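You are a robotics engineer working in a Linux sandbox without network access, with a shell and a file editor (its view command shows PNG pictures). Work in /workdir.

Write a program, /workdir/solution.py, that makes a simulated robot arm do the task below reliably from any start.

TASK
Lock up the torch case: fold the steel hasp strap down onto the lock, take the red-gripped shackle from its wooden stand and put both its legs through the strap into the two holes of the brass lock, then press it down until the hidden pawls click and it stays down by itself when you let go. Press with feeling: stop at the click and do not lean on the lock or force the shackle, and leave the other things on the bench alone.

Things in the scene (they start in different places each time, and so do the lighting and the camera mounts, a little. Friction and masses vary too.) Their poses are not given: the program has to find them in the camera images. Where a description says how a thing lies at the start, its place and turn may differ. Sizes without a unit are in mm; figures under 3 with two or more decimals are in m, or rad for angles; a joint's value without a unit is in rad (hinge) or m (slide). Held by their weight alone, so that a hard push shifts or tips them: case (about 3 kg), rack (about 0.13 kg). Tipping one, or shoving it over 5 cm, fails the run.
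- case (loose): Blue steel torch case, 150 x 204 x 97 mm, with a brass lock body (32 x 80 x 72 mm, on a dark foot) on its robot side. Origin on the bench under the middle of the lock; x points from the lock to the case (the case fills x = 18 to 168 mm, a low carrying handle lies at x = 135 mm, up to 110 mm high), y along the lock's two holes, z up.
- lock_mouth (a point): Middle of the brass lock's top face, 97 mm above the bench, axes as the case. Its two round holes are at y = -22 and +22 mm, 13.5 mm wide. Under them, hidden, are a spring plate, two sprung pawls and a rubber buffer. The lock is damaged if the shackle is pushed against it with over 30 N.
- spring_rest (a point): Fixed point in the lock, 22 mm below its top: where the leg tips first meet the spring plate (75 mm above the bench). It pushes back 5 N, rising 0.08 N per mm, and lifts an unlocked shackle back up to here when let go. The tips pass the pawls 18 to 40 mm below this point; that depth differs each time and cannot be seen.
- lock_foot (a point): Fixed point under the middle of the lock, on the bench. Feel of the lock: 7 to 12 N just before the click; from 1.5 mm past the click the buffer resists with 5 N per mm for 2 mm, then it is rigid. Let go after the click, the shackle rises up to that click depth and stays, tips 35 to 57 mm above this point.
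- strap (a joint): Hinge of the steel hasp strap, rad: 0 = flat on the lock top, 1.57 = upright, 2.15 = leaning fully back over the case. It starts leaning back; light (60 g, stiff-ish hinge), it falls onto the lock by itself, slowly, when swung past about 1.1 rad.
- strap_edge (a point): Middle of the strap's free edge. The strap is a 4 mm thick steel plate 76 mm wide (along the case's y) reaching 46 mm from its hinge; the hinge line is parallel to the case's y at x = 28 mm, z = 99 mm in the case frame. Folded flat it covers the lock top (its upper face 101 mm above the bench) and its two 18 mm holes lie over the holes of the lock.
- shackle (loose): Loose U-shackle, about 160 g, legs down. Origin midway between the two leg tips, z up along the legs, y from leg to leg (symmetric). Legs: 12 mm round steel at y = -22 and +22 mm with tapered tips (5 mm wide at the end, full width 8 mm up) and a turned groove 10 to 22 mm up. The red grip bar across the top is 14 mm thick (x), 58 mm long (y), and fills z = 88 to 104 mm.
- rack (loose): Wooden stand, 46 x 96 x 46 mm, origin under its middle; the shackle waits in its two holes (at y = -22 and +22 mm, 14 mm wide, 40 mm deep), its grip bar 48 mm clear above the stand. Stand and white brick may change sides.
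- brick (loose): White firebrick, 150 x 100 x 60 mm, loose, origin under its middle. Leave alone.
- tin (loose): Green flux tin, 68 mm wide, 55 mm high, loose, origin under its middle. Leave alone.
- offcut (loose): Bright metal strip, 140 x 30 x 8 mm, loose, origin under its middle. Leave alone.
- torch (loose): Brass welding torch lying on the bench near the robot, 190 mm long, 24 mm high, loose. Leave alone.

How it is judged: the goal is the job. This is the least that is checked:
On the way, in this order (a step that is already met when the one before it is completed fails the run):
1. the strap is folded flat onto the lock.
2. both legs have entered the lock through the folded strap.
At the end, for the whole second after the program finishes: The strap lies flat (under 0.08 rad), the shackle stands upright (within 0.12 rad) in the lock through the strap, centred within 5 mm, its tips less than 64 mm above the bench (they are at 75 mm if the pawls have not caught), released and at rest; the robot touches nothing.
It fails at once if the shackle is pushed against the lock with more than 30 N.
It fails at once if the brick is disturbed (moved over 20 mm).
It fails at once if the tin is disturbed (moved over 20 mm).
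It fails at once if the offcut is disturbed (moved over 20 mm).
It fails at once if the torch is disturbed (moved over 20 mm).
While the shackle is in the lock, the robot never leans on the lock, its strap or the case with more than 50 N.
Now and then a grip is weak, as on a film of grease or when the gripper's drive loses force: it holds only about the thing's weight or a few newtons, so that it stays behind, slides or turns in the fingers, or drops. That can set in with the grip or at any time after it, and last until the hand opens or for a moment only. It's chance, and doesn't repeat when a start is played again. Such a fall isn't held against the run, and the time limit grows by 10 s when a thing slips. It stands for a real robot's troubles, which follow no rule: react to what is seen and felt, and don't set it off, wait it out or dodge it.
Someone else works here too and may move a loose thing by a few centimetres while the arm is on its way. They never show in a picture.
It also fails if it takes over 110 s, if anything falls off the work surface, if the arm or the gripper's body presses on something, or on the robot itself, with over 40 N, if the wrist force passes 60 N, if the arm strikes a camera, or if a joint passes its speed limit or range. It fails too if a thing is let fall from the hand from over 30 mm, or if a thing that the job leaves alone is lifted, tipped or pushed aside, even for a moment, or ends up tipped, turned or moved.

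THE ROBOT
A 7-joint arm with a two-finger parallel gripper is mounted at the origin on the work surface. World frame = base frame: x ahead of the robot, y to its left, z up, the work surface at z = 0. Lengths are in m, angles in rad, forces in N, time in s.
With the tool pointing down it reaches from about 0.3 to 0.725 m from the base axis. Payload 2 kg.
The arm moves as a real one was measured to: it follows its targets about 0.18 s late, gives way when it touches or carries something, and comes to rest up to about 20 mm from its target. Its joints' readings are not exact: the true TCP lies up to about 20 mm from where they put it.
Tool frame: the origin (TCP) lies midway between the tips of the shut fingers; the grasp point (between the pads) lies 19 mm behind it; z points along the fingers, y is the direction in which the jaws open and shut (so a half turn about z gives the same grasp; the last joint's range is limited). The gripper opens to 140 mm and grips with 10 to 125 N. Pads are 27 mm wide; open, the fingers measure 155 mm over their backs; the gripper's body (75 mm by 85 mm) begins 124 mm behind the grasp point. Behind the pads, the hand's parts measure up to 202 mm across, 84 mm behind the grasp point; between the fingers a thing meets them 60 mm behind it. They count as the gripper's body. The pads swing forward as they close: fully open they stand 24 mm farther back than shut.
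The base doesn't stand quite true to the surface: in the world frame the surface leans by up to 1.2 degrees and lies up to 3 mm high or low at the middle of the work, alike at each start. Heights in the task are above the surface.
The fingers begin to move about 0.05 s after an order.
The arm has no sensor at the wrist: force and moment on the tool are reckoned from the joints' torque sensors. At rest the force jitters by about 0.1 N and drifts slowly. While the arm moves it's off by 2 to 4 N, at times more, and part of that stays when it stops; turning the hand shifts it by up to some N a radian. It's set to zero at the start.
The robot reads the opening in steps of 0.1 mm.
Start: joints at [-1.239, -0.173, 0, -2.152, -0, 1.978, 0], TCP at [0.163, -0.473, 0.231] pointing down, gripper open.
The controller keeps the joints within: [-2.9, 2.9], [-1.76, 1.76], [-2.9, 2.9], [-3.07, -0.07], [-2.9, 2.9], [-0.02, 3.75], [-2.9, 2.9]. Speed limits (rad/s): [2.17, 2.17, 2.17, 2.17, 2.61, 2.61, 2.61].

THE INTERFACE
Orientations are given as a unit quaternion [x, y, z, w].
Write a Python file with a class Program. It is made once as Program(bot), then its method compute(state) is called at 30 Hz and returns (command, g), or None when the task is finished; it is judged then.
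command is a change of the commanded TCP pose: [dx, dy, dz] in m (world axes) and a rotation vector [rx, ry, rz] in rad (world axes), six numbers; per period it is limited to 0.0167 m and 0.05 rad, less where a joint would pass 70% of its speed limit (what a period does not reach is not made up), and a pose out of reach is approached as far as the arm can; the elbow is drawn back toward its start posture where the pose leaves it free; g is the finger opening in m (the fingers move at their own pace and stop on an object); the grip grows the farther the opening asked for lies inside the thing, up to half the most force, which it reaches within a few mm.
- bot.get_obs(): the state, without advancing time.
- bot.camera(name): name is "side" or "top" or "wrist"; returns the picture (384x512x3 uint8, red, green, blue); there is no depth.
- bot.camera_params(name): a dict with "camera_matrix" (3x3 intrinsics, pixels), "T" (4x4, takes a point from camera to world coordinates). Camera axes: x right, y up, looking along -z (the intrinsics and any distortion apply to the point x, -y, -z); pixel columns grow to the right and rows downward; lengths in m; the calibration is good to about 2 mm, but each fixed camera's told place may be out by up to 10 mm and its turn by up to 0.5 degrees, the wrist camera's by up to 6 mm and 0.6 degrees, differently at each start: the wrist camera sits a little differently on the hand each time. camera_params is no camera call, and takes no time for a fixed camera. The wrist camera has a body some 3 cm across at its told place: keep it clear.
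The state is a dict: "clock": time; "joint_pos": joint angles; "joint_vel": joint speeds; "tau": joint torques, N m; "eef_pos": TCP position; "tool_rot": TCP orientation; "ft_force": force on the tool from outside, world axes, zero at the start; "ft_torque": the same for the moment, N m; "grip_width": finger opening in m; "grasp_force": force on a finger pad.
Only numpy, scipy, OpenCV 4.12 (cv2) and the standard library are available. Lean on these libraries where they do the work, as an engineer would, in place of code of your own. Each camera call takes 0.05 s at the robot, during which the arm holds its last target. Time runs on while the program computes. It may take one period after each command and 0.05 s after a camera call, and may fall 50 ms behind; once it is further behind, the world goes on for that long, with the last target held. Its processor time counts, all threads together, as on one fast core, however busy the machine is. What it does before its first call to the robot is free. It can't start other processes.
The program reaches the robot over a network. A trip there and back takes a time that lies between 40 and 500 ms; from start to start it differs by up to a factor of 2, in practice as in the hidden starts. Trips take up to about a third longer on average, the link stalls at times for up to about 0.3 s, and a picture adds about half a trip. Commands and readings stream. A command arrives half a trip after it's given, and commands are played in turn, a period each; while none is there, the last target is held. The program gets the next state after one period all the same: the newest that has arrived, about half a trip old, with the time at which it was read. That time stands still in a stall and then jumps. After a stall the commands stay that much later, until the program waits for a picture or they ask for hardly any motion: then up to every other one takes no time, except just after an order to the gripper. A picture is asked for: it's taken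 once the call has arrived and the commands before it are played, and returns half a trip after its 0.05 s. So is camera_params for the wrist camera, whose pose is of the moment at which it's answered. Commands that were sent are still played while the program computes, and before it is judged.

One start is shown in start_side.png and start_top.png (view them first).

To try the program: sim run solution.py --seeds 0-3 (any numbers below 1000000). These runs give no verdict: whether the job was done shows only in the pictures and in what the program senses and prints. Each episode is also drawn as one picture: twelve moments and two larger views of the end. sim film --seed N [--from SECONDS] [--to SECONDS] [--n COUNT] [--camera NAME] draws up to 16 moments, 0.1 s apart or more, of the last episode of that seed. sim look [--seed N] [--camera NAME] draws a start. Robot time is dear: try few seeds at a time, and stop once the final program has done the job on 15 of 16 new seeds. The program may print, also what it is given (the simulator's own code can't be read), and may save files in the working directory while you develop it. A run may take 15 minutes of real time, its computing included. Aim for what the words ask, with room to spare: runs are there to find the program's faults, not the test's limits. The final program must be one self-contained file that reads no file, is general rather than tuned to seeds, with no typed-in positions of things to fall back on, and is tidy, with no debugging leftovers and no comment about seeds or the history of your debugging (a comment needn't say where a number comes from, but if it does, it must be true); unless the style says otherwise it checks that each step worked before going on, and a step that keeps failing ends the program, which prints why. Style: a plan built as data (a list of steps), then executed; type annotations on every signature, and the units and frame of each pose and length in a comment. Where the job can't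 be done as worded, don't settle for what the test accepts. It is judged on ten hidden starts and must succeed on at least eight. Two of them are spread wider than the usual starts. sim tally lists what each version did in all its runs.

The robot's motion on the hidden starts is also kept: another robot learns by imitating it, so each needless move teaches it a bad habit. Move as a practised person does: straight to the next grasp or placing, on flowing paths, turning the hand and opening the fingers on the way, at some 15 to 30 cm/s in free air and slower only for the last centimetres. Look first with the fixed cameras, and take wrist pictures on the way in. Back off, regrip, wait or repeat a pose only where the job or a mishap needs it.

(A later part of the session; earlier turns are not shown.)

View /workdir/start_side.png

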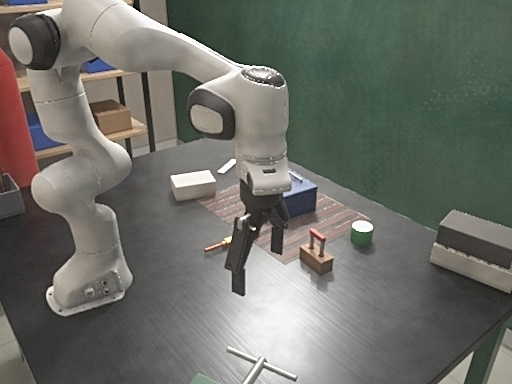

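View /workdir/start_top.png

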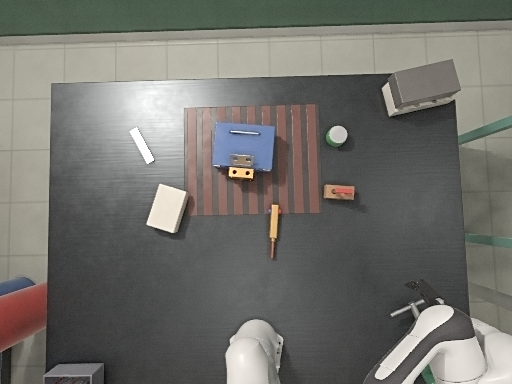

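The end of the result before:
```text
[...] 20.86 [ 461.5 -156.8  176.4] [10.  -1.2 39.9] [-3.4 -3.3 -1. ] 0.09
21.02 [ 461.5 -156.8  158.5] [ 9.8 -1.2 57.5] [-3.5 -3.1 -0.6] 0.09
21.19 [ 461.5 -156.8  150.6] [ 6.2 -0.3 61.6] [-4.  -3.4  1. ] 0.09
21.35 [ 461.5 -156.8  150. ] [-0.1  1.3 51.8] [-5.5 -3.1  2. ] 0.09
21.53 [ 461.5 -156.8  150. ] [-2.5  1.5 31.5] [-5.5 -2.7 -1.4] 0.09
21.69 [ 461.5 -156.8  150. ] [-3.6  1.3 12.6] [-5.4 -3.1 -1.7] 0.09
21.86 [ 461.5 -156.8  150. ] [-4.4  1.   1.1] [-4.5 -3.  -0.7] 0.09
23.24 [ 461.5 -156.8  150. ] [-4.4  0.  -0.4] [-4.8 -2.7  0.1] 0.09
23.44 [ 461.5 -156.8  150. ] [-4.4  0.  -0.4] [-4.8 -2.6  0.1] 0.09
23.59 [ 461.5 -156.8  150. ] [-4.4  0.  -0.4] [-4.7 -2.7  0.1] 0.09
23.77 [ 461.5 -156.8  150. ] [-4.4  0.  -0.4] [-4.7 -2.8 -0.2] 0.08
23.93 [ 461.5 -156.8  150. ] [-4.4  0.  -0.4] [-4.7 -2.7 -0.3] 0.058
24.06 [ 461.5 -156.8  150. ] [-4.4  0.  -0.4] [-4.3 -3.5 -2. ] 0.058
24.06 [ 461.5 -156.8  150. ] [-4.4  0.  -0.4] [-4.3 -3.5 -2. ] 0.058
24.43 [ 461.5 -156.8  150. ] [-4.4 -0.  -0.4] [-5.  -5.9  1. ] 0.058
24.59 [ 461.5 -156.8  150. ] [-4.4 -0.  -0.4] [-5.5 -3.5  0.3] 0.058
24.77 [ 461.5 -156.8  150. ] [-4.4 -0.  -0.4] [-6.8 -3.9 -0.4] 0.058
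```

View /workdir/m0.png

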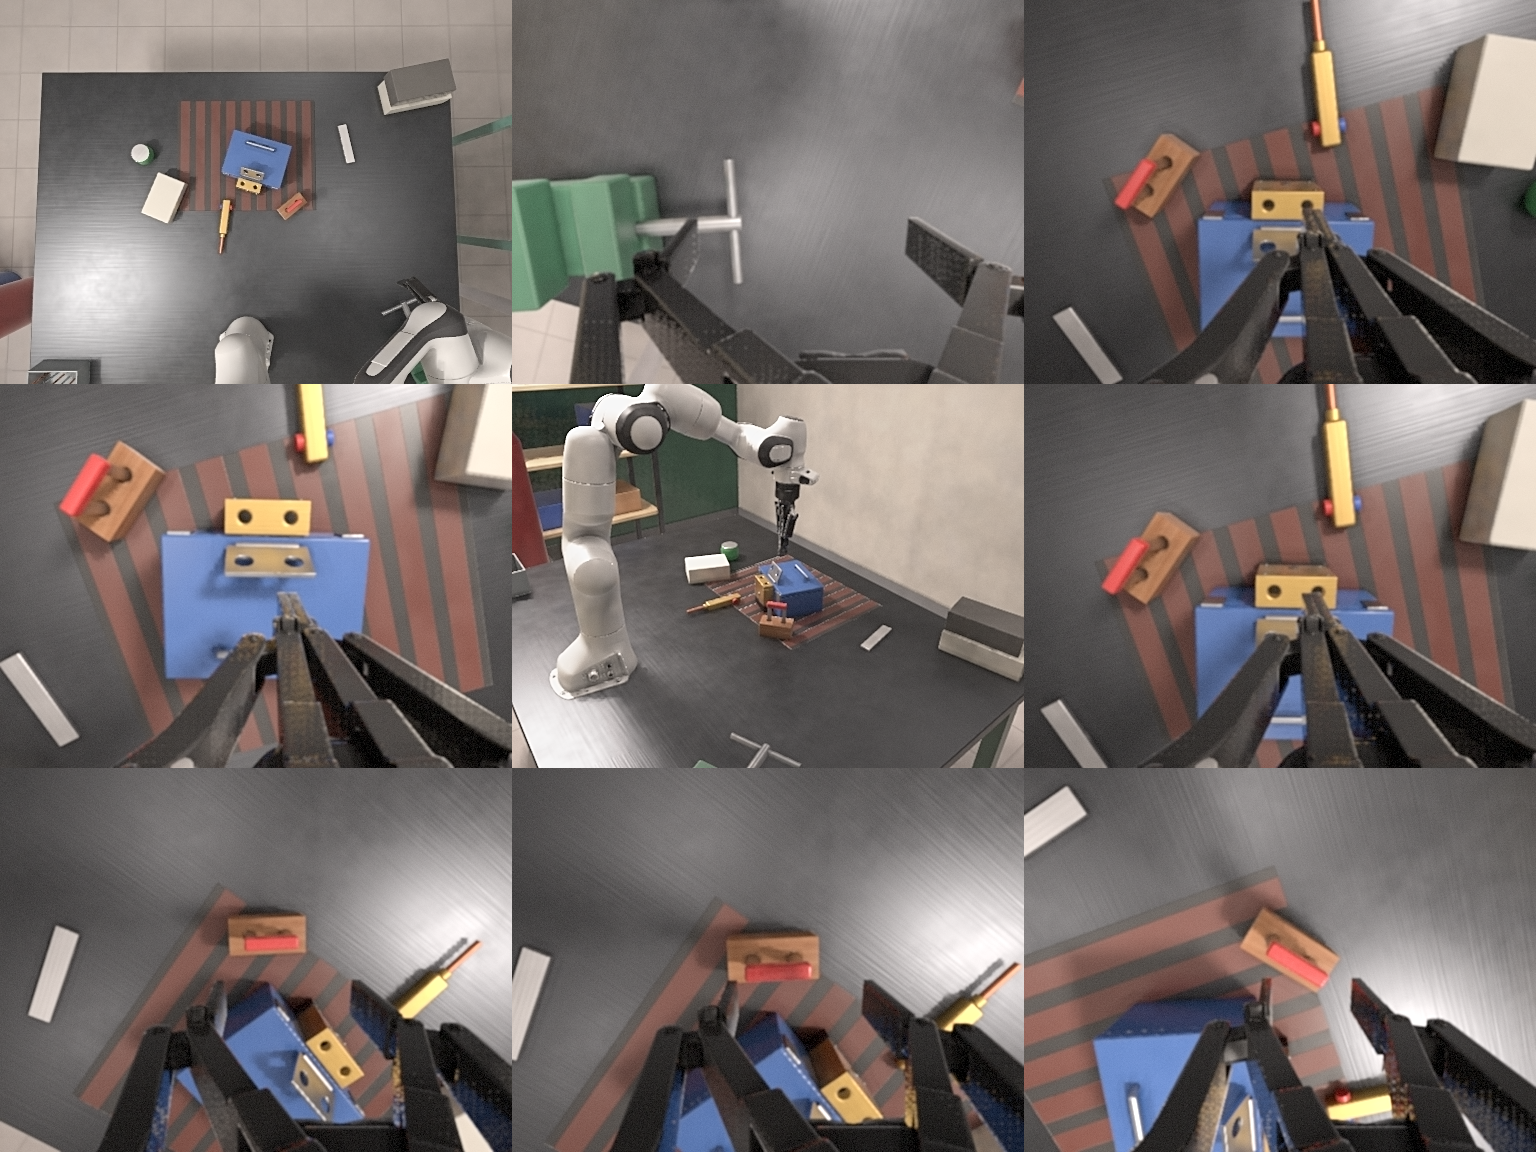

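```bash
cd /workdir; cp data/ex.pkl data/ex0.pkl; python3 -c "import matplotlib; print(matplotlib.__version__)"; cat > kin.py <<'E'
import numpy as np
from scipy.spatial.transform import Rotation as R
A=[0,0,0,.0825,-.0825,0,.088];D=[.333,0,.316,0,.384,0,0];AL=np.array([0,-1,1,1,-1,1,1])*np.pi/2
def fk(q,tool=np.eye(4)):
    T=np.eye(4);zs=[];os=[]
    for a,d,al,t in zip(A,D,AL,q):
        ca,sa,c,s=np.cos(al),np.sin(al),np.cos(t),np.sin(t)
        T=T@np.array([[c,-s,0,a],[s*ca,c*ca,-sa,-sa*d],[s*sa,c*sa,ca,ca*d],[0,0,0,1]])
        zs.append(T[:3,2]);os.append(T[:3,3])
    T=T@tool;zs=np.array(zs);os=np.array(os)
    return T,np.vstack([np.cross(zs,T[:3,3]-os).T,zs.T])
E
cat > t2.py <<'E'
import pickle;from kin import *
np.set_printoptions(precision=4,suppress=True,linewidth=200)
log,pics=pickle.load(open('data/ex0.pkl','rb'))
def H(st):
    h=np.eye(4);h[:3,:3]=R.from_quat(st['tool_rot']).as_matrix();h[:3,3]=st['eef_pos'];return h
for i in (0,100,300): print(np.linalg.inv(fk(log[i][0]['joint_pos'])[0])@H(log[i][0]))
tool=np.linalg.inv(fk(log[0][0]['joint_pos'])[0])@H(log[0][0])
for i in range(13,len(log),6):
    st=log[i][0];_,p,qq,g=log[i-13]
    T,J=fk(st['joint_pos'],tool)
    e=np.r_[p-T[:3,3],(R.from_quat(qq)*R.from_matrix(T[:3,:3]).inv()).as_rotvec()]
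    print(round(st['clock'],2),(st['joint_pos']*1000).round(0),(st['joint_vel']*1000).round(0),(np.linalg.pinv(J)@e*1000).round(0))
E
python3 t2.py
```

```text
[[ 1.      0.      0.      0.    ]
 [-0.      1.     -0.     -0.    ]
 [-0.      0.      1.      0.3509]
 [ 0.      0.      0.      1.    ]]
[[ 1.      0.     -0.     -0.    ]
 [-0.      1.     -0.     -0.    ]
 [ 0.      0.      1.      0.3509]
 [ 0.      0.      0.      1.    ]]
[[ 1.     -0.     -0.     -0.    ]
 [-0.      1.     -0.     -0.    ]
 [ 0.      0.      1.      0.3509]
 [ 0.      0.      0.      1.    ]]
2.11 [-1239.  -168.    -0. -2151.    -0.  1979.     0.] [-2. -0.  1. -1.  1.  2. -2.] [ 0. -0.  0. -0.  0. -0.  0.]
2.32 [-1239.  -168.    -0. -2151.    -0.  1979.    -0.] [-1. -2. -2. -2.  3.  4. -0.] [ 2. -4.  2. -4.  0.  0. -0.]
2.48 [-1239.  -168.    -0. -2151.     0.  1979.     0.] [-1. -1. -2.  2.  3. -3.  1.] [ 11. -23.  12. -26.   2.   2.  -1.]
2.72 [-1233.  -168.     4. -2154.     0.  1979.    -0.] [ 61.  -4.  52. -34.  -1.  -1.  -4.] [ 28. -64.  28. -68.   6.   7.  -1.]
2.91 [-1215.  -178.    20. -2171.    -0.  1979.     0.] [ 133. -124.  123. -157.   -1.   -2.    3.] [  46. -113.   45. -114.   16.   12.   -1.]
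3.12 [-1178.  -221.    53. -2217.     7.  1979.    -0.] [ 217. -266.  186. -264.   59.    7.   -4.] [  63. -138.   59. -136.   29.   12.    3.]
3.29 [-1134.  -272.    87. -2265.    22.  1979.     0.] [ 293. -308.  221. -290.  112.   -0.    3.] [  91. -154.   85. -148.   44.    9.   12.]
3.51 [-1057.  -337.   145. -2326.    53.  1979.     5.] [ 422. -278.  302. -249.  161.    1.   83.] [ 105. -123.   99. -110.   55.    2.   30.]
3.72 [ -959.  -384.   212. -2365.    86.  1979.    31.] [ 503. -160.  332. -119.  161.    1.  159.] [109. -68. 105. -53.  58.  -0.  38.]
3.92 [ -857.  -398.   278. -2374.   114.  1979.    66.] [515.   2. 324.   2. 111.   6. 184.] [100.  -2. 107.   8.  48.   6.  44.]
4.12 [ -755.  -394.   343. -2368.   130.  1982.   105.] [460.  82. 293. 111.  22.  45. 188.] [75. 75. 99. 77. 28. 13. 47.]
4.29 [ -683.  -365.   387. -2335.   130.  1990.   136.] [396. 269. 231. 268.  -1.  51. 172.] [ 57. 125.  98. 117.   6.  13.  50.]
4.52 [ -603.  -287.   426. -2263.   126.  1999.   168.] [324. 388. 112. 345. -85.  25. 137.] [ 27. 124.  70. 115. -31.   7.  48.]
4.69 [ -550.  -221.   438. -2204.   105.  2001.   191.] [ 283.  361.   28.  315. -138.    1.  117.] [ 18. 103.  50.  99. -39.   2.  44.]
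4.92 [ -497.  -153.   439. -2144.    78.  2001.   212.] [174. 233.   0. 206. -97.  -1.  73.] [  7.  57.  22.  60. -29.  -2.  33.]
5.12 [ -465.  -120.   431. -2115.    63.  2001.   223.] [ 165.  103. -103.   92.  -46.   -0.   24.] [  0.  28.   7.  34. -20.  -4.  25.]
5.31 [ -435.  -109.   405. -2105.    57.  2001.   224.] [ 145.   19. -147.   19.  -22.    2.   -2.] [ -1.  18.   5.  24. -17.  -4.  26.]
6.67 [ -343.  -105.   316. -2104.    47.  2001.   231.] [-4.  0. -0.  3.  2.  0.  1.] [ -0.  17.   5.  23. -16.  -3.  27.]
6.89 [ -343.  -105.   316. -2104.    47.  2001.   231.] [ 2. -1. -1. -0.  1.  0. -1.] [ -0.  17.   5.  23. -16.  -3.  27.]
7.11 [ -343.  -105.   315. -2104.    47.  2001.   231.] [ 21.  -1. -23.  -1.  -1.  -0.   1.] [ -1.  27.   5.  30. -20.  -1.  28.]
7.29 [ -330.  -102.   303. -2102.    43.  2001.   232.] [ 95.  56. -96.  43. -44.  -2.  18.] [ -4.  85.   6.  70. -36.  16.  33.]
7.5 [ -312.   -72.   283. -2079.    28.  2008.   237.] [  81.  267. -102.  194. -108.   88.   27.] [ -6. 152.   4. 119. -52.  31.  37.]
7.68 [ -298.    -3.   263. -2028.     5.  2026.   241.] [  82.  467. -118.  352. -128.   94.   20.] [ -0. 161.   0. 135. -51.  19.  37.]
7.88 [ -282.    90.   240. -1955.   -15.  2039.   243.] [  81.  451. -110.  367.  -76.   34.    0.] [  7.  91.  -1.  92. -33.   0.  34.]
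8.1 [ -264.   160.   219. -1895.   -23.  2041.   243.] [ 80. 158. -79. 145.  -3.   0.  -2.] [  9.  20.   0.  35. -20.  -5.  30.]
10.25 [ -211.   171.   168. -1878.   -23.  2041.   243.] [-0.  2. -3. -3.  0.  1. -0.] [  5.   8.  -1.  18. -10.  -5.  23.]
10.46 [ -211.   171.   168. -1878.   -23.  2041.   243.] [ 0.  1. -3. -0.  2.  0. -2.] [  5.   8.  -1.  18. -10.  -5.  23.]
10.65 [ -211.   171.   168. -1878.   -23.  2041.   243.] [ 3.  3. -5. -2.  1.  3.  1.] [ 5.  6. -1. 16. -9. -4. 23.]
10.84 [ -207.   171.   164. -1878.   -23.  2041.   243.] [ 37.   0. -35.   1.  -4.   1.   1.] [  5. -31.   2. -33.  -3.   9.  23.]
11.05 [ -198.   171.   157. -1879.   -23.  2041.   243.] [ 53. -26. -31. -48.   1.   1.   8.] [   5. -109.    6. -138.   11.   37.   26.]
11.25 [ -186.   140.   152. -1923.   -23.  2042.   248.] [  71. -281.  -21. -381.    8.   33.   40.] [   3. -156.    8. -194.   24.   59.   24.]
11.44 [ -171.    70.   148. -2009.   -17.  2054.   256.] [  80. -407.  -20. -469.   47.   66.   36.] [   2. -120.    4. -144.   25.   50.   18.]
11.65 [ -157.    -2.   142. -2090.    -9.  2065.   260.] [  61. -251.  -39. -273.   14.   48.   12.] [ -0. -49.  -0. -60.  18.  34.  14.]
13.04 [ -124.   -31.   107. -2126.    -8.  2076.   261.] [ 2.  1.  1. -2. -1.  1.  1.] [  1. -20.   1. -23.  14.  21.  15.]
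13.25 [ -124.   -31.   107. -2126.    -8.  2076.   261.] [-2.  4. -1. -0. -1.  1. -0.] [  1. -20.   1. -23.  14.  21.  15.]
13.45 [ -124.   -31.   107. -2126.    -8.  2076.   261.] [-2. -2. -0.  1. -4.  0.  3.] [  1. -20.   1. -23.  14.  21.  15.]
13.63 [ -124.   -31.   107. -2126.    -8.  2077.   261.] [11. -2. -8.  2.  2.  1.  2.] [  3. -14.   3. -16.  14.  20.  19.]
13.83 [ -118.   -31.   104. -2126.    -8.  2078.   263.] [ 40.   1. -24.   2.   2.   6.  15.] [  2. -14.   2. -16.  14.  19.  17.]
14.06 [ -110.   -31.    97. -2126.    -8.  2078.   264.] [ 32.   1. -33.   1.  -1.   0.  -2.] [  1. -14.   1. -16.  13.  19.  16.]
14.25 [ -104.   -31.    91. -2126.    -8.  2078.   264.] [ 28.  -1. -29.   3.  -2.   1.   1.] [  1. -14.   1. -16.  13.  19.  16.]
14.43 [  -99.   -31.    86. -2126.    -8.  2078.   264.] [ 27.   0. -25.   1.   0.   1.  -1.] [  3.  -9.   3. -10.  12.  18.  20.]
14.66 [  -93.   -31.    82. -2126.    -8.  2079.   266.] [ 31.  -1. -11.   1.  -1.   6.  17.] [ 2. -8.  2. -9. 12. 17. 19.]
14.83 [  -87.   -31.    79. -2126.    -8.  2079.   269.] [ 28.  -1. -20.  -2.  -1.  -1.   5.] [ 1. -8.  1. -9. 12. 17. 17.]
15.03 [  -83.   -31.    74. -2126.    -8.  2079.   269.] [ 21.  -1. -25.   2.   2.  -3.  -1.] [ 1. -8.  1. -9. 11. 17. 17.]
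15.25 [  -78.   -31.    69. -2126.    -8.  2079.   269.] [ 18.   4. -20.   3.   1.  -4.  -3.] [ 2. -5.  2. -6. 11. 16. 19.]
15.43 [  -75.   -31.    66. -2126.    -8.  2079.   269.] [ 24.  -2. -11.   2.  -1.   6.   9.] [ 3. -3.  3. -2. 11. 15. 21.]
15.65 [  -69.   -31.    64. -2126.    -8.  2080.   273.] [ 26.   1. -11.  -6.  -1.   1.  12.] [ 1. -2.  1. -2. 11. 14. 17.]
15.83 [  -65.   -31.    61. -2126.    -8.  2080.   273.] [ 15.   1. -17.  -1.   0.   3.  -4.] [ 1. -2.  1. -2. 10. 14. 17.]
16.05 [  -62.   -31.    57. -2126.    -8.  2080.   273.] [ 15.   1. -15.   1.   2.   1.  -2.] [ 1. -2.  1. -2. 10. 14. 17.]
16.21 [  -59.   -31.    54. -2126.    -8.  2080.   273.] [ 18.   1. -13.   0.  -1.  -2.   3.] [ 3.  3.  3.  5. 10. 13. 21.]
16.4 [  -56.   -31.    53. -2126.    -8.  2081.   275.] [24. -3. -4. -5.  3.  5. 20.] [ 2.  3.  2.  5. 10. 12. 19.]
16.66 [  -51.   -31.    50. -2126.    -8.  2081.   277.] [ 16.  -1. -17.   1.   0.  -0.   0.] [ 1.  3.  1.  5. 10. 12. 17.]
16.86 [  -49.   -31.    47. -2126.    -8.  2081.   277.] [ 11.   0. -12.   0.   1.  -3.   0.] [ 1.  3.  1.  5. 10. 12. 17.]
17.03 [  -47.   -31.    45. -2126.    -8.  2081.   277.] [ 11.   1. -15.   2.  -1.  -3.   1.] [ 1.  2.  1.  4. 10. 12. 11.]
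17.26 [  -44.   -31.    43. -2126.    -8.  2081.   277.] [  8.  -2. -17.   3.  -2.   1.  -2.] [ -5.  -8.  -6.  -5.   9.  10. -39.]
17.45 [  -43.   -31.    37. -2126.    -8.  2081.   269.] [   0.    0.  -50.    1.    3.   -1. -202.] [ -15.  -33.  -19.  -24.    9.    5. -148.]
17.62 [  -43.   -32.    21. -2126.    -8.  2081.   198.] [   2.  -20. -139.    1.    2.   -1. -582.] [ -27.  -67.  -34.  -51.    7.   -3. -258.]
17.85 [  -48.   -49.   -18. -2134.    -8.  2081.    24.] [ -72. -132. -178.  -86.   -0.   -1. -948.] [ -31.  -88.  -44.  -66.    2.  -17. -304.]
18.05 [  -67.   -82.   -55. -2156.    -8.  2081.  -187.] [ -112.  -190.  -198.  -118.     2.   -32. -1135.] [ -28.  -87.  -50.  -58.   -6.  -34. -321.]
18.23 [  -87.  -114.   -90. -2174.    -8.  2069.  -389.] [ -118.  -180.  -197.   -85.     2.   -85. -1149.] [ -23.  -77.  -53.  -45.  -16.  -40. -317.]
18.45 [ -112.  -149.  -130. -2189.    -9.  2050.  -630.] [-104. -127. -158.  -42.  -23.  -79. -957.] [ -13.  -52.  -37.  -27.  -25.  -34. -217.]
18.65 [ -132.  -169.  -154. -2195.   -14.  2036.  -792.] [ -92.  -71.  -83.  -19.  -18.  -54. -653.] [  -6.  -37.  -20.  -19.  -24.  -27. -127.]
18.83 [ -147.  -178.  -162. -2197.   -16.  2029.  -883.] [ -69.  -33.   -9.   -4.   -6.  -25. -340.] [ -2. -29.  -6. -16. -21. -21. -54.]
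19.01 [ -156.  -181.  -163. -2197.   -16.  2027.  -920.] [ -27.   -6.    3.   -4.   -3.   -7. -106.] [ -1. -26.   1. -16. -20. -18. -18.]
20.43 [ -186.  -181.  -136. -2198.   -16.  2027.  -934.] [-1.  4. -1. -2. -0.  0. -3.] [  0. -25.   2. -15. -14. -18.  -8.]
20.63 [ -186.  -181.  -136. -2198.   -16.  2027.  -934.] [-1.  1.  3.  4.  1. -1. -3.] [  0. -25.   2. -15. -14. -18.  -8.]
20.8 [ -186.  -181.  -136. -2198.   -16.  2027.  -934.] [ 2. -1. -2.  2.  1.  3. -1.] [  0. -25.   2. -16. -14. -16.  -8.]
21.02 [ -188.  -181.  -134. -2199.   -16.  2027.  -935.] [-34.   1.  31. -13.   2.  -1.  -2.] [  0. -17.   2. -36. -13.  12.  -9.]
21.23 [ -196.  -181.  -127. -2211.   -16.  2027.  -936.] [ -38.    1.   35. -114.    3.   -1.   -3.] [  0.   2.   0. -66.  -9.  73. -12.]
21.42 [ -204.  -178.  -121. -2247.   -16.  2057.  -937.] [ -33.   46.   24. -233.    3.  286.   -9.] [  1.  23.  -1. -69.  -6. 104. -13.]
21.62 [ -211.  -158.  -115. -2292.   -16.  2122.  -939.] [ -34.  135.   30. -177.    1.  289.  -10.] [  1.  19.  -1. -36.  -3.  68. -13.]
21.81 [ -217.  -136.  -109. -2314.   -16.  2160.  -940.] [-35.  85.  31. -54.   2. 112.  -5.] [  1.  -0.  -0. -14.  -2.  32. -12.]
23.24 [ -242.  -129.   -86. -2316.   -16.  2168.  -942.] [-1. -3. -4. -2. -0. -1. -1.] [  2.  -7.  -0. -11.   2.  24. -13.]
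23.48 [ -242.  -129.   -86. -2316.   -16.  2168.  -942.] [ 0.  1. -4. -1.  3. -1.  0.] [  2.  -7.  -0. -11.   2.  24. -13.]
23.64 [ -242.  -129.   -86. -2316.   -16.  2168.  -942.] [-1.  3. -2.  2.  1. -2.  0.] [  2.  -7.  -0. -11.   2.  24. -14.]
23.84 [ -242.  -129.   -85. -2316.   -16.  2168.  -943.] [ -8.  -4.   8.   3.  -2.  -2. -15.] [  5.  -7.  -3. -11.   1.  24. -64.]
24.06 [ -244.  -129.   -83. -2316.   -16.  2168.  -981.] [   0.    1.   -0.   -1.    0.   -2. -434.] [  13.   -7.  -10.  -11.   -2.   24. -197.]
24.06 [ -244.  -129.   -83. -2316.   -16.  2168.  -981.] [   0.    1.   -0.   -1.    0.   -2. -434.] [  26.   -7.  -22.  -11.   -6.   24. -410.]
24.47 [ -244.  -129.   -83. -2316.   -16.  2168. -1323.] [  -1.   -0.   -1.    1.   -4.    3. -613.] [  13.   -7.  -11.  -11.   -2.   24. -208.]
24.64 [ -244.  -129.   -83. -2316.   -16.  2168. -1380.] [   1.    1.    2.    2.    1.    1. -389.] [  11.   -7.   -9.  -11.   -1.   24. -172.]
24.87 [ -244.  -129.   -83. -2316.   -16.  2168. -1496.] [   1.    0.   -2.    1.    3.    0. -387.] [  4.  -7.  -3. -11.   1.  24. -59.]
Traceback (most recent call last):
  File "<string>", line 1, in <module>
    import matplotlib; print(matplotlib.__version__)
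    ^^^^^^^^^^^^^^^^^
ModuleNotFoundError: No module named 'matplotlib'
```

```bash
cd /workdir; cat > t3.py <<'E'
import pickle;from kin import *
np.set_printoptions(precision=2,suppress=True,linewidth=200)
log,pics=pickle.load(open('data/ex0.pkl','rb'))
tool=np.eye(4);tool[2,3]=.3509; fl=np.eye(4);fl[2,3]=.107
q0=np.array([-1.239,-0.173,0,-2.152,0,1.978,0])
qt=log[0][0]['joint_pos'].copy();QT=[]
for st,p,qq,g in log:
    for it in range(3):
        T,J=fk(qt,tool);e=np.r_[p-T[:3,3],(R.from_quat(qq)*R.from_matrix(T[:3,:3]).inv()).as_rotvec()]
        Jp=np.linalg.pinv(J);qt=qt+Jp@e
        if it==0: qt+=(np.eye(7)-Jp@J)@(q0-qt)*0.0
    QT.append(qt.copy())
Kq=np.diag([40,30,50,25,35,25,10.]);Dq=np.diag([4,6,5,5,3,2,1.]);Dx=np.diag([37,37,37,2,2,2.])
for kx in (400,750):
  print(kx)
  Kx=np.diag([kx]*3+[15]*3)
  for i in range(13,len(log),8):
    st=log[i][0];_,p,qq,g=log[i-13]
    T,J=fk(st['joint_pos'],tool);_,Jf=fk(st['joint_pos'],fl)
    e=np.r_[p-T[:3,3],(R.from_quat(qq)*R.from_matrix(T[:3,:3]).inv()).as_rotvec()]
    dq=np.linalg.pinv(J)@e;v=st['joint_vel']
    print(round(st['clock'],2),np.sign(v*(abs(v)>0.01)).astype(int),(Kq+Jf.T@Kx@Jf)@dq-(Dq+Jf.T@Dx@Jf)@v, (st['joint_pos']-QT[i-13])[[0,2]] if kx==400 else '')
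E
python3 t3.py
```

```text
400
2.11 [0 0 0 0 0 0 0] [ 0.01 -0.01 -0.    0.02 -0.   -0.01  0.  ] [-0. -0.]
2.36 [0 0 0 0 0 0 0] [ 1.14 -0.4   1.21 -0.45  0.1  -0.11 -0.12] [-0. -0.]
2.62 [ 1  0  1 -1  0  0  0] [ 5.68 -2.37  6.08 -2.34  0.48 -0.53 -0.59] [-0.02 -0.02]
2.91 [ 1 -1  1 -1  0  0  0] [ 8.92 -5.46  9.42 -3.4   1.23 -0.69 -0.77] [-0.05 -0.05]
3.17 [ 1 -1  1 -1  1  0  0] [12.5  -5.41 13.28 -4.35  1.91 -1.08 -0.91] [-0.07 -0.08]
3.45 [ 1 -1  1 -1  1  0  1] [14.25 -4.52 15.41 -3.32  2.45 -1.18 -0.7 ] [-0.09 -0.11]
3.72 [ 1 -1  1 -1  1  0  1] [14.26 -2.61 15.8  -0.91  2.75 -0.73 -0.74] [-0.08 -0.14]
3.98 [1 0 1 0 1 0 1] [12.51 -0.21 14.69  3.19  2.49  0.72 -0.58] [-0.02 -0.16]
4.22 [1 1 1 1 0 1 1] [10.36  3.11 13.67  4.75  1.83  1.23 -0.47] [ 0.04 -0.19]
4.52 [ 1  1  1  1 -1  1  1] [ 4.75  2.37  8.27  3.56 -0.38  1.14 -0.01] [ 0.12 -0.2 ]
4.79 [ 1  1  0  1 -1  0  1] [ 1.58  0.87  3.92  2.31 -0.64  0.78  0.29] [ 0.18 -0.22]
5.05 [ 1  1 -1  1 -1  0  1] [-0.74 -0.07  0.67  1.57 -0.59  0.41  0.45] [ 0.22 -0.23]
5.31 [ 1  1 -1  1 -1  0  0] [-0.62  0.19  0.98  1.4  -0.54  0.27  0.48] [ 0.27 -0.26]
6.72 [0 0 0 0 0 0 0] [ 0.02  0.26  0.28  1.53 -0.57  0.3   0.49] [ 0.36 -0.35]
7.03 [0 0 0 0 0 0 0] [-0.04  0.52  0.21  1.5  -0.61  0.32  0.5 ] [ 0.36 -0.35]
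7.29 [ 1  1 -1  1 -1  0  1] [-1.47  4.89 -0.07  2.   -1.21  1.24  0.53] [ 0.37 -0.37]
7.54 [ 1  1 -1  1 -1  1  1] [-2.19  8.84 -0.87  2.09 -1.71  1.74  0.57] [ 0.38 -0.4 ]
7.83 [ 1  1 -1  1 -1  1  0] [-0.07  1.8   0.53  1.8  -1.06  0.83  0.55] [ 0.38 -0.42]
8.1 [ 1  1 -1  1  0  0  0] [ 0.65 -2.03  1.01  1.97 -0.74  0.5   0.5 ] [ 0.4  -0.45]
10.31 [0 0 0 0 0 0 0] [ 0.35 -0.57  0.11  1.56 -0.32  0.27  0.45] [ 0.46 -0.5 ]
10.58 [0 0 0 0 0 0 0] [ 0.37 -0.55  0.12  1.5  -0.3   0.26  0.45] [ 0.46 -0.5 ]
10.84 [ 1  0 -1  0  0  0  0] [ 0.91 -2.21  1.11 -0.8   0.05  0.07  0.46] [ 0.47 -0.51]
11.09 [ 1 -1 -1 -1  0  0  0] [ 1.96 -6.55  2.5  -6.02  0.89 -0.16  0.56] [ 0.51 -0.53]
11.38 [ 1 -1 -1 -1  1  1  1] [ 0.52 -4.21  1.13 -3.25  1.13  0.44  0.51] [ 0.53 -0.53]
11.65 [ 1 -1 -1 -1  1  1  1] [-0.65 -0.59 -0.22 -0.39  0.9   0.74  0.48] [ 0.55 -0.54]
13.11 [0 0 0 0 0 0 0] [ 0.18 -1.4   0.18 -0.41  0.84  0.66  0.46] [ 0.58 -0.57]
13.38 [0 0 0 0 0 0 0] [ 0.24 -1.38  0.24 -0.43  0.83  0.66  0.44] [ 0.58 -0.57]
13.63 [1 0 0 0 0 0 0] [ 0.6  -1.14  0.7  -0.1   0.84  0.7   0.49] [ 0.58 -0.58]
13.92 [ 1  0 -1  0  0  0  1] [-0.07 -1.16  0.23 -0.08  0.79  0.66  0.45] [ 0.59 -0.58]
14.18 [ 1  0 -1  0  0  0  0] [ 0.07 -1.14  0.34 -0.1   0.78  0.67  0.46] [ 0.6  -0.59]
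14.43 [ 1  0 -1  0  0  0  0] [ 0.53 -0.91  0.8   0.22  0.78  0.71  0.51] [ 0.6 -0.6]
14.68 [ 1  0 -1  0  0  0  1] [ 0.03 -0.88  0.26  0.2   0.72  0.66  0.47] [ 0.61 -0.6 ]
14.97 [ 1  0 -1  0  0  0  0] [ 0.06 -0.86  0.26  0.23  0.72  0.67  0.46] [ 0.62 -0.61]
15.25 [ 1  0 -1  0  0  0  0] [ 0.38 -0.8   0.58  0.39  0.71  0.71  0.49] [ 0.62 -0.62]
15.53 [1 0 0 0 0 0 1] [ 0.13 -0.54  0.29  0.49  0.69  0.65  0.47] [ 0.63 -0.62]
15.74 [ 1  0 -1  0  0  0  0] [-0.07 -0.54  0.11  0.47  0.66  0.64  0.47] [ 0.63 -0.63]
16.05 [ 1  0 -1  0  0  0  0] [ 0.13 -0.57  0.28  0.5   0.65  0.66  0.47] [ 0.64 -0.63]
16.32 [1 0 0 0 0 0 1] [ 0.38 -0.34  0.53  0.85  0.67  0.68  0.48] [ 0.64 -0.64]
16.57 [ 1  0 -1  0  0  0  0] [ 0.08 -0.21  0.23  0.74  0.63  0.64  0.46] [ 0.64 -0.64]
16.86 [ 1  0 -1  0  0  0  0] [ 0.14 -0.3   0.26  0.82  0.62  0.67  0.46] [ 0.65 -0.64]
17.1 [ 0  0 -1  0  0  0  0] [-0.14 -0.49 -0.07  0.7   0.51  0.61  0.12] [ 0.65 -0.64]
17.38 [ 0  0 -1  0  0  0 -1] [-1.79 -2.19 -1.92  0.28 -0.4   0.33 -2.22] [ 0.66 -0.63]
17.62 [ 0 -1 -1  0  0  0 -1] [-4.53 -5.1  -4.51 -0.65 -1.2  -0.31 -4.  ] [ 0.68 -0.6 ]
17.91 [-1 -1 -1 -1  0  0 -1] [-4.79 -5.1  -5.43 -1.04 -1.61 -1.19 -4.39] [ 0.69 -0.58]
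18.17 [-1 -1 -1 -1  0 -1 -1] [-3.85 -4.35 -5.01 -0.43 -2.07 -1.35 -4.19] [ 0.67 -0.56]
18.45 [-1 -1 -1 -1 -1 -1 -1] [-1.79 -2.7  -2.74 -0.3  -1.87 -1.13 -2.49] [ 0.64 -0.56]
18.68 [-1 -1 -1 -1 -1 -1 -1] [-0.49 -2.   -1.11 -0.35 -1.41 -0.92 -1.25] [ 0.62 -0.56]
18.98 [-1  0  0  0  0  0 -1] [ 0.36 -1.74  0.36 -0.45 -1.01 -0.77 -0.33] [ 0.6  -0.57]
20.43 [0 0 0 0 0 0 0] [ 0.34 -1.86  0.51 -0.36 -0.72 -0.75 -0.34] [ 0.57 -0.54]
20.69 [0 0 0 0 0 0 0] [ 0.3  -1.8   0.46 -0.43 -0.74 -0.76 -0.35] [ 0.57 -0.54]
20.94 [-1  0  1  0  0  0  0] [ 0.31 -0.45  0.27 -1.83 -0.72 -0.59 -0.35] [ 0.57 -0.54]
21.23 [-1  0  1 -1  0  0  0] [ 0.5   3.63  0.09 -4.93 -0.55  1.25 -0.37] [ 0.56 -0.54]
21.48 [-1  1  1 -1  0  1 -1] [ 0.54  3.98  0.11 -3.86 -0.33  1.3  -0.35] [ 0.55 -0.54]
21.75 [-1  1  1 -1  0  1  0] [ 0.5  -0.9   0.16  0.34 -0.19  0.98 -0.33] [ 0.54 -0.53]
23.24 [0 0 0 0 0 0 0] [ 0.48 -0.6   0.42  0.07 -0.01  0.9  -0.35] [ 0.52 -0.51]
23.49 [0 0 0 0 0 0 0] [ 0.5  -0.61  0.42  0.04 -0.01  0.88 -0.35] [ 0.52 -0.51]
23.78 [0 0 0 0 0 0 0] [ 0.79 -0.66  0.59  0.09 -0.2   0.91 -0.86] [ 0.52 -0.51]
24.06 [ 0  0  0  0  0  0 -1] [ 2.89 -0.65  1.86  0.03 -1.23  0.91 -3.68] [ 0.5  -0.49]
24.33 [ 0  0  0  0  0  0 -1] [ 2.75 -0.68  1.41  0.07 -1.11  0.91 -3.36] [ 0.48 -0.47]
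24.59 [ 0  0  0  0  0  0 -1] [ 3.2  -0.62  2.23  0.01 -1.42  0.91 -4.15] [ 0.47 -0.46]
24.87 [ 0  0  0  0  0  0 -1] [ 0.49 -0.61  0.19  0.02 -0.    0.88 -0.34] [ 0.47 -0.46]
750
2.11 [0 0 0 0 0 0 0] [ 0.01 -0.02 -0.    0.02 -0.   -0.    0.  ] 
2.36 [0 0 0 0 0 0 0] [ 1.89 -0.52  1.98 -0.63  0.19 -0.21 -0.12] 
2.62 [ 1  0  1 -1  0  0  0] [ 9.81 -3.11 10.35 -3.4   1.   -1.13 -0.59] 
2.91 [ 1 -1  1 -1  0  0  0] [17.   -7.74 17.76 -5.24  2.26 -1.95 -0.77] 
3.17 [ 1 -1  1 -1  1  0  0] [24.16 -8.19 25.35 -6.85  3.45 -2.75 -0.91] 
3.45 [ 1 -1  1 -1  1  0  1] [28.55 -7.04 30.23 -5.37  4.43 -2.77 -0.7 ] 
3.72 [ 1 -1  1 -1  1  0  1] [29.16 -4.44 31.23 -1.09  4.89 -1.67 -0.74] 
3.98 [1 0 1 0 1 0 1] [26.16 -1.1  28.89  5.41  4.52  0.83 -0.58] 
4.22 [1 1 1 1 0 1 1] [22.21  3.41 26.16  8.61  3.59  2.34 -0.47] 
4.52 [ 1  1  1  1 -1  1  1] [11.74  3.38 15.74  6.58  0.61  2.37 -0.01] 
4.79 [ 1  1  0  1 -1  0  1] [ 5.05  1.48  7.58  4.26 -0.18  1.67  0.29] 
5.05 [ 1  1 -1  1 -1  0  1] [-0.02 -0.02  1.42  2.74 -0.49  0.9   0.45] 
5.31 [ 1  1 -1  1 -1  0  0] [-0.51  0.03  1.09  2.24 -0.52  0.58  0.48] 
6.72 [0 0 0 0 0 0 0] [ 0.23  0.18  0.5   2.27 -0.54  0.59  0.49] 
7.03 [0 0 0 0 0 0 0] [ 0.14  0.52  0.4   2.24 -0.58  0.63  0.5 ] 
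7.29 [ 1  1 -1  1 -1  0  1] [-2.2   7.48 -0.73  2.36 -1.28  1.95  0.53] 
7.54 [ 1  1 -1  1 -1  1  1] [-3.99 14.97 -2.58  1.91 -1.89  2.95  0.57] 
7.83 [ 1  1 -1  1 -1  1  0] [-0.58  5.15 -0.03  2.33 -1.11  1.71  0.55] 
8.1 [ 1  1 -1  1  0  0  0] [ 1.31 -2.67  1.66  3.3  -0.68  0.96  0.5 ] 
10.31 [0 0 0 0 0 0 0] [ 0.68 -1.2   0.45  2.43 -0.29  0.53  0.45] 
10.58 [0 0 0 0 0 0 0] [ 0.7  -1.18  0.46  2.37 -0.27  0.52  0.45] 
10.84 [ 1  0 -1  0  0  0  0] [ 1.9  -3.25  2.09 -0.86  0.15 -0.15  0.46] 
11.09 [ 1 -1 -1 -1  0  0  0] [ 4.38 -8.78  4.88 -8.56  1.13 -1.65  0.56] 
11.38 [ 1 -1 -1 -1  1  1  1] [ 2.27 -6.66  2.88 -5.64  1.3  -1.01  0.51] 
11.65 [ 1 -1 -1 -1  1  1  1] [-0.41 -1.36  0.02 -1.25  0.93  0.25  0.48] 
13.11 [0 0 0 0 0 0 0] [ 0.54 -1.9   0.54 -0.49  0.87  0.54  0.46] 
13.38 [0 0 0 0 0 0 0] [ 0.6  -1.89  0.6  -0.51  0.87  0.54  0.44] 
13.63 [1 0 0 0 0 0 0] [ 1.33 -1.59  1.45 -0.03  0.91  0.65  0.49] 
13.92 [ 1  0 -1  0  0  0  1] [ 0.31 -1.59  0.61 -0.03  0.82  0.6   0.45] 
14.18 [ 1  0 -1  0  0  0  0] [ 0.42 -1.56  0.69 -0.05  0.81  0.61  0.46] 
14.43 [ 1  0 -1  0  0  0  0] [ 1.28 -1.27  1.55  0.42  0.85  0.73  0.51] 
14.68 [ 1  0 -1  0  0  0  1] [ 0.54 -1.22  0.77  0.38  0.77  0.67  0.47] 
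14.97 [ 1  0 -1  0  0  0  0] [ 0.37 -1.19  0.58  0.41  0.75  0.68  0.46] 
15.25 [ 1  0 -1  0  0  0  0] [ 0.94 -1.11  1.14  0.64  0.76  0.76  0.49] 
15.53 [1 0 0 0 0 0 1] [ 0.68 -0.8   0.85  0.8   0.74  0.73  0.47] 
15.74 [ 1  0 -1  0  0  0  0] [ 0.23 -0.79  0.41  0.77  0.69  0.71  0.47] 
16.05 [ 1  0 -1  0  0  0  0] [ 0.51 -0.82  0.66  0.81  0.68  0.74  0.47] 
16.32 [1 0 0 0 0 0 1] [ 1.06 -0.53  1.21  1.3   0.73  0.83  0.48] 
16.57 [ 1  0 -1  0  0  0  0] [ 0.39 -0.38  0.53  1.17  0.66  0.78  0.46] 
16.86 [ 1  0 -1  0  0  0  0] [ 0.49 -0.47  0.62  1.24  0.65  0.82  0.46] 
17.1 [ 0  0 -1  0  0  0  0] [-0.17 -0.79 -0.09  1.13  0.5   0.72  0.12] 
17.38 [ 0  0 -1  0  0  0 -1] [-4.23 -3.35 -4.38  0.76 -0.63  0.3  -2.22] 
17.62 [ 0 -1 -1  0  0  0 -1] [-10.58  -7.96 -10.58  -0.1   -1.77  -0.63  -4.  ] 
17.91 [-1 -1 -1 -1  0  0 -1] [-12.57  -8.83 -13.28  -0.63  -2.35  -1.72  -4.39] 
18.17 [-1 -1 -1 -1  0 -1 -1] [-11.39  -7.99 -12.65   0.23  -2.82  -1.77  -4.19] 
18.45 [-1 -1 -1 -1 -1 -1 -1] [-6.62 -5.25 -7.63  0.33 -2.39 -1.38 -2.49] 
18.68 [-1 -1 -1 -1 -1 -1 -1] [-2.89 -3.69 -3.53  0.02 -1.68 -1.12 -1.25] 
18.98 [-1  0  0  0  0  0 -1] [ 0.06 -2.77  0.09 -0.41 -1.04 -0.97 -0.33] 
20.43 [0 0 0 0 0 0 0] [ 0.38 -2.86  0.58 -0.29 -0.71 -0.93 -0.34] 
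20.69 [0 0 0 0 0 0 0] [ 0.34 -2.81  0.53 -0.36 -0.73 -0.95 -0.35] 
20.94 [-1  0  1  0  0  0  0] [ 0.35 -0.41  0.31 -2.76 -0.71 -0.96 -0.35] 
21.23 [-1  0  1 -1  0  0  0] [ 0.56  7.77  0.06 -9.52 -0.54  0.25 -0.37] 
21.48 [-1  1  1 -1  0  1 -1] [ 0.65  9.3   0.11 -8.98 -0.32  0.33 -0.35] 
21.75 [-1  1  1 -1  0  1  0] [ 0.61  0.32  0.25 -0.79 -0.18  0.76 -0.33] 
23.24 [0 0 0 0 0 0 0] [ 0.62 -0.7   0.56  0.09 -0.    0.89 -0.35] 
23.49 [0 0 0 0 0 0 0] [ 0.64 -0.71  0.56  0.06  0.    0.87 -0.35] 
23.78 [0 0 0 0 0 0 0] [ 0.93 -0.76  0.73  0.11 -0.19  0.9  -0.86] 
24.06 [ 0  0  0  0  0  0 -1] [ 3.1  -0.75  2.07  0.05 -1.22  0.9  -3.68] 
24.33 [ 0  0  0  0  0  0 -1] [ 2.98 -0.78  1.65  0.08 -1.09  0.9  -3.36] 
24.59 [ 0  0  0  0  0  0 -1] [ 3.41 -0.72  2.44  0.02 -1.4   0.89 -4.15] 
24.87 [ 0  0  0  0  0  0 -1] [ 0.64 -0.71  0.34  0.03  0.01  0.87 -0.34]
```

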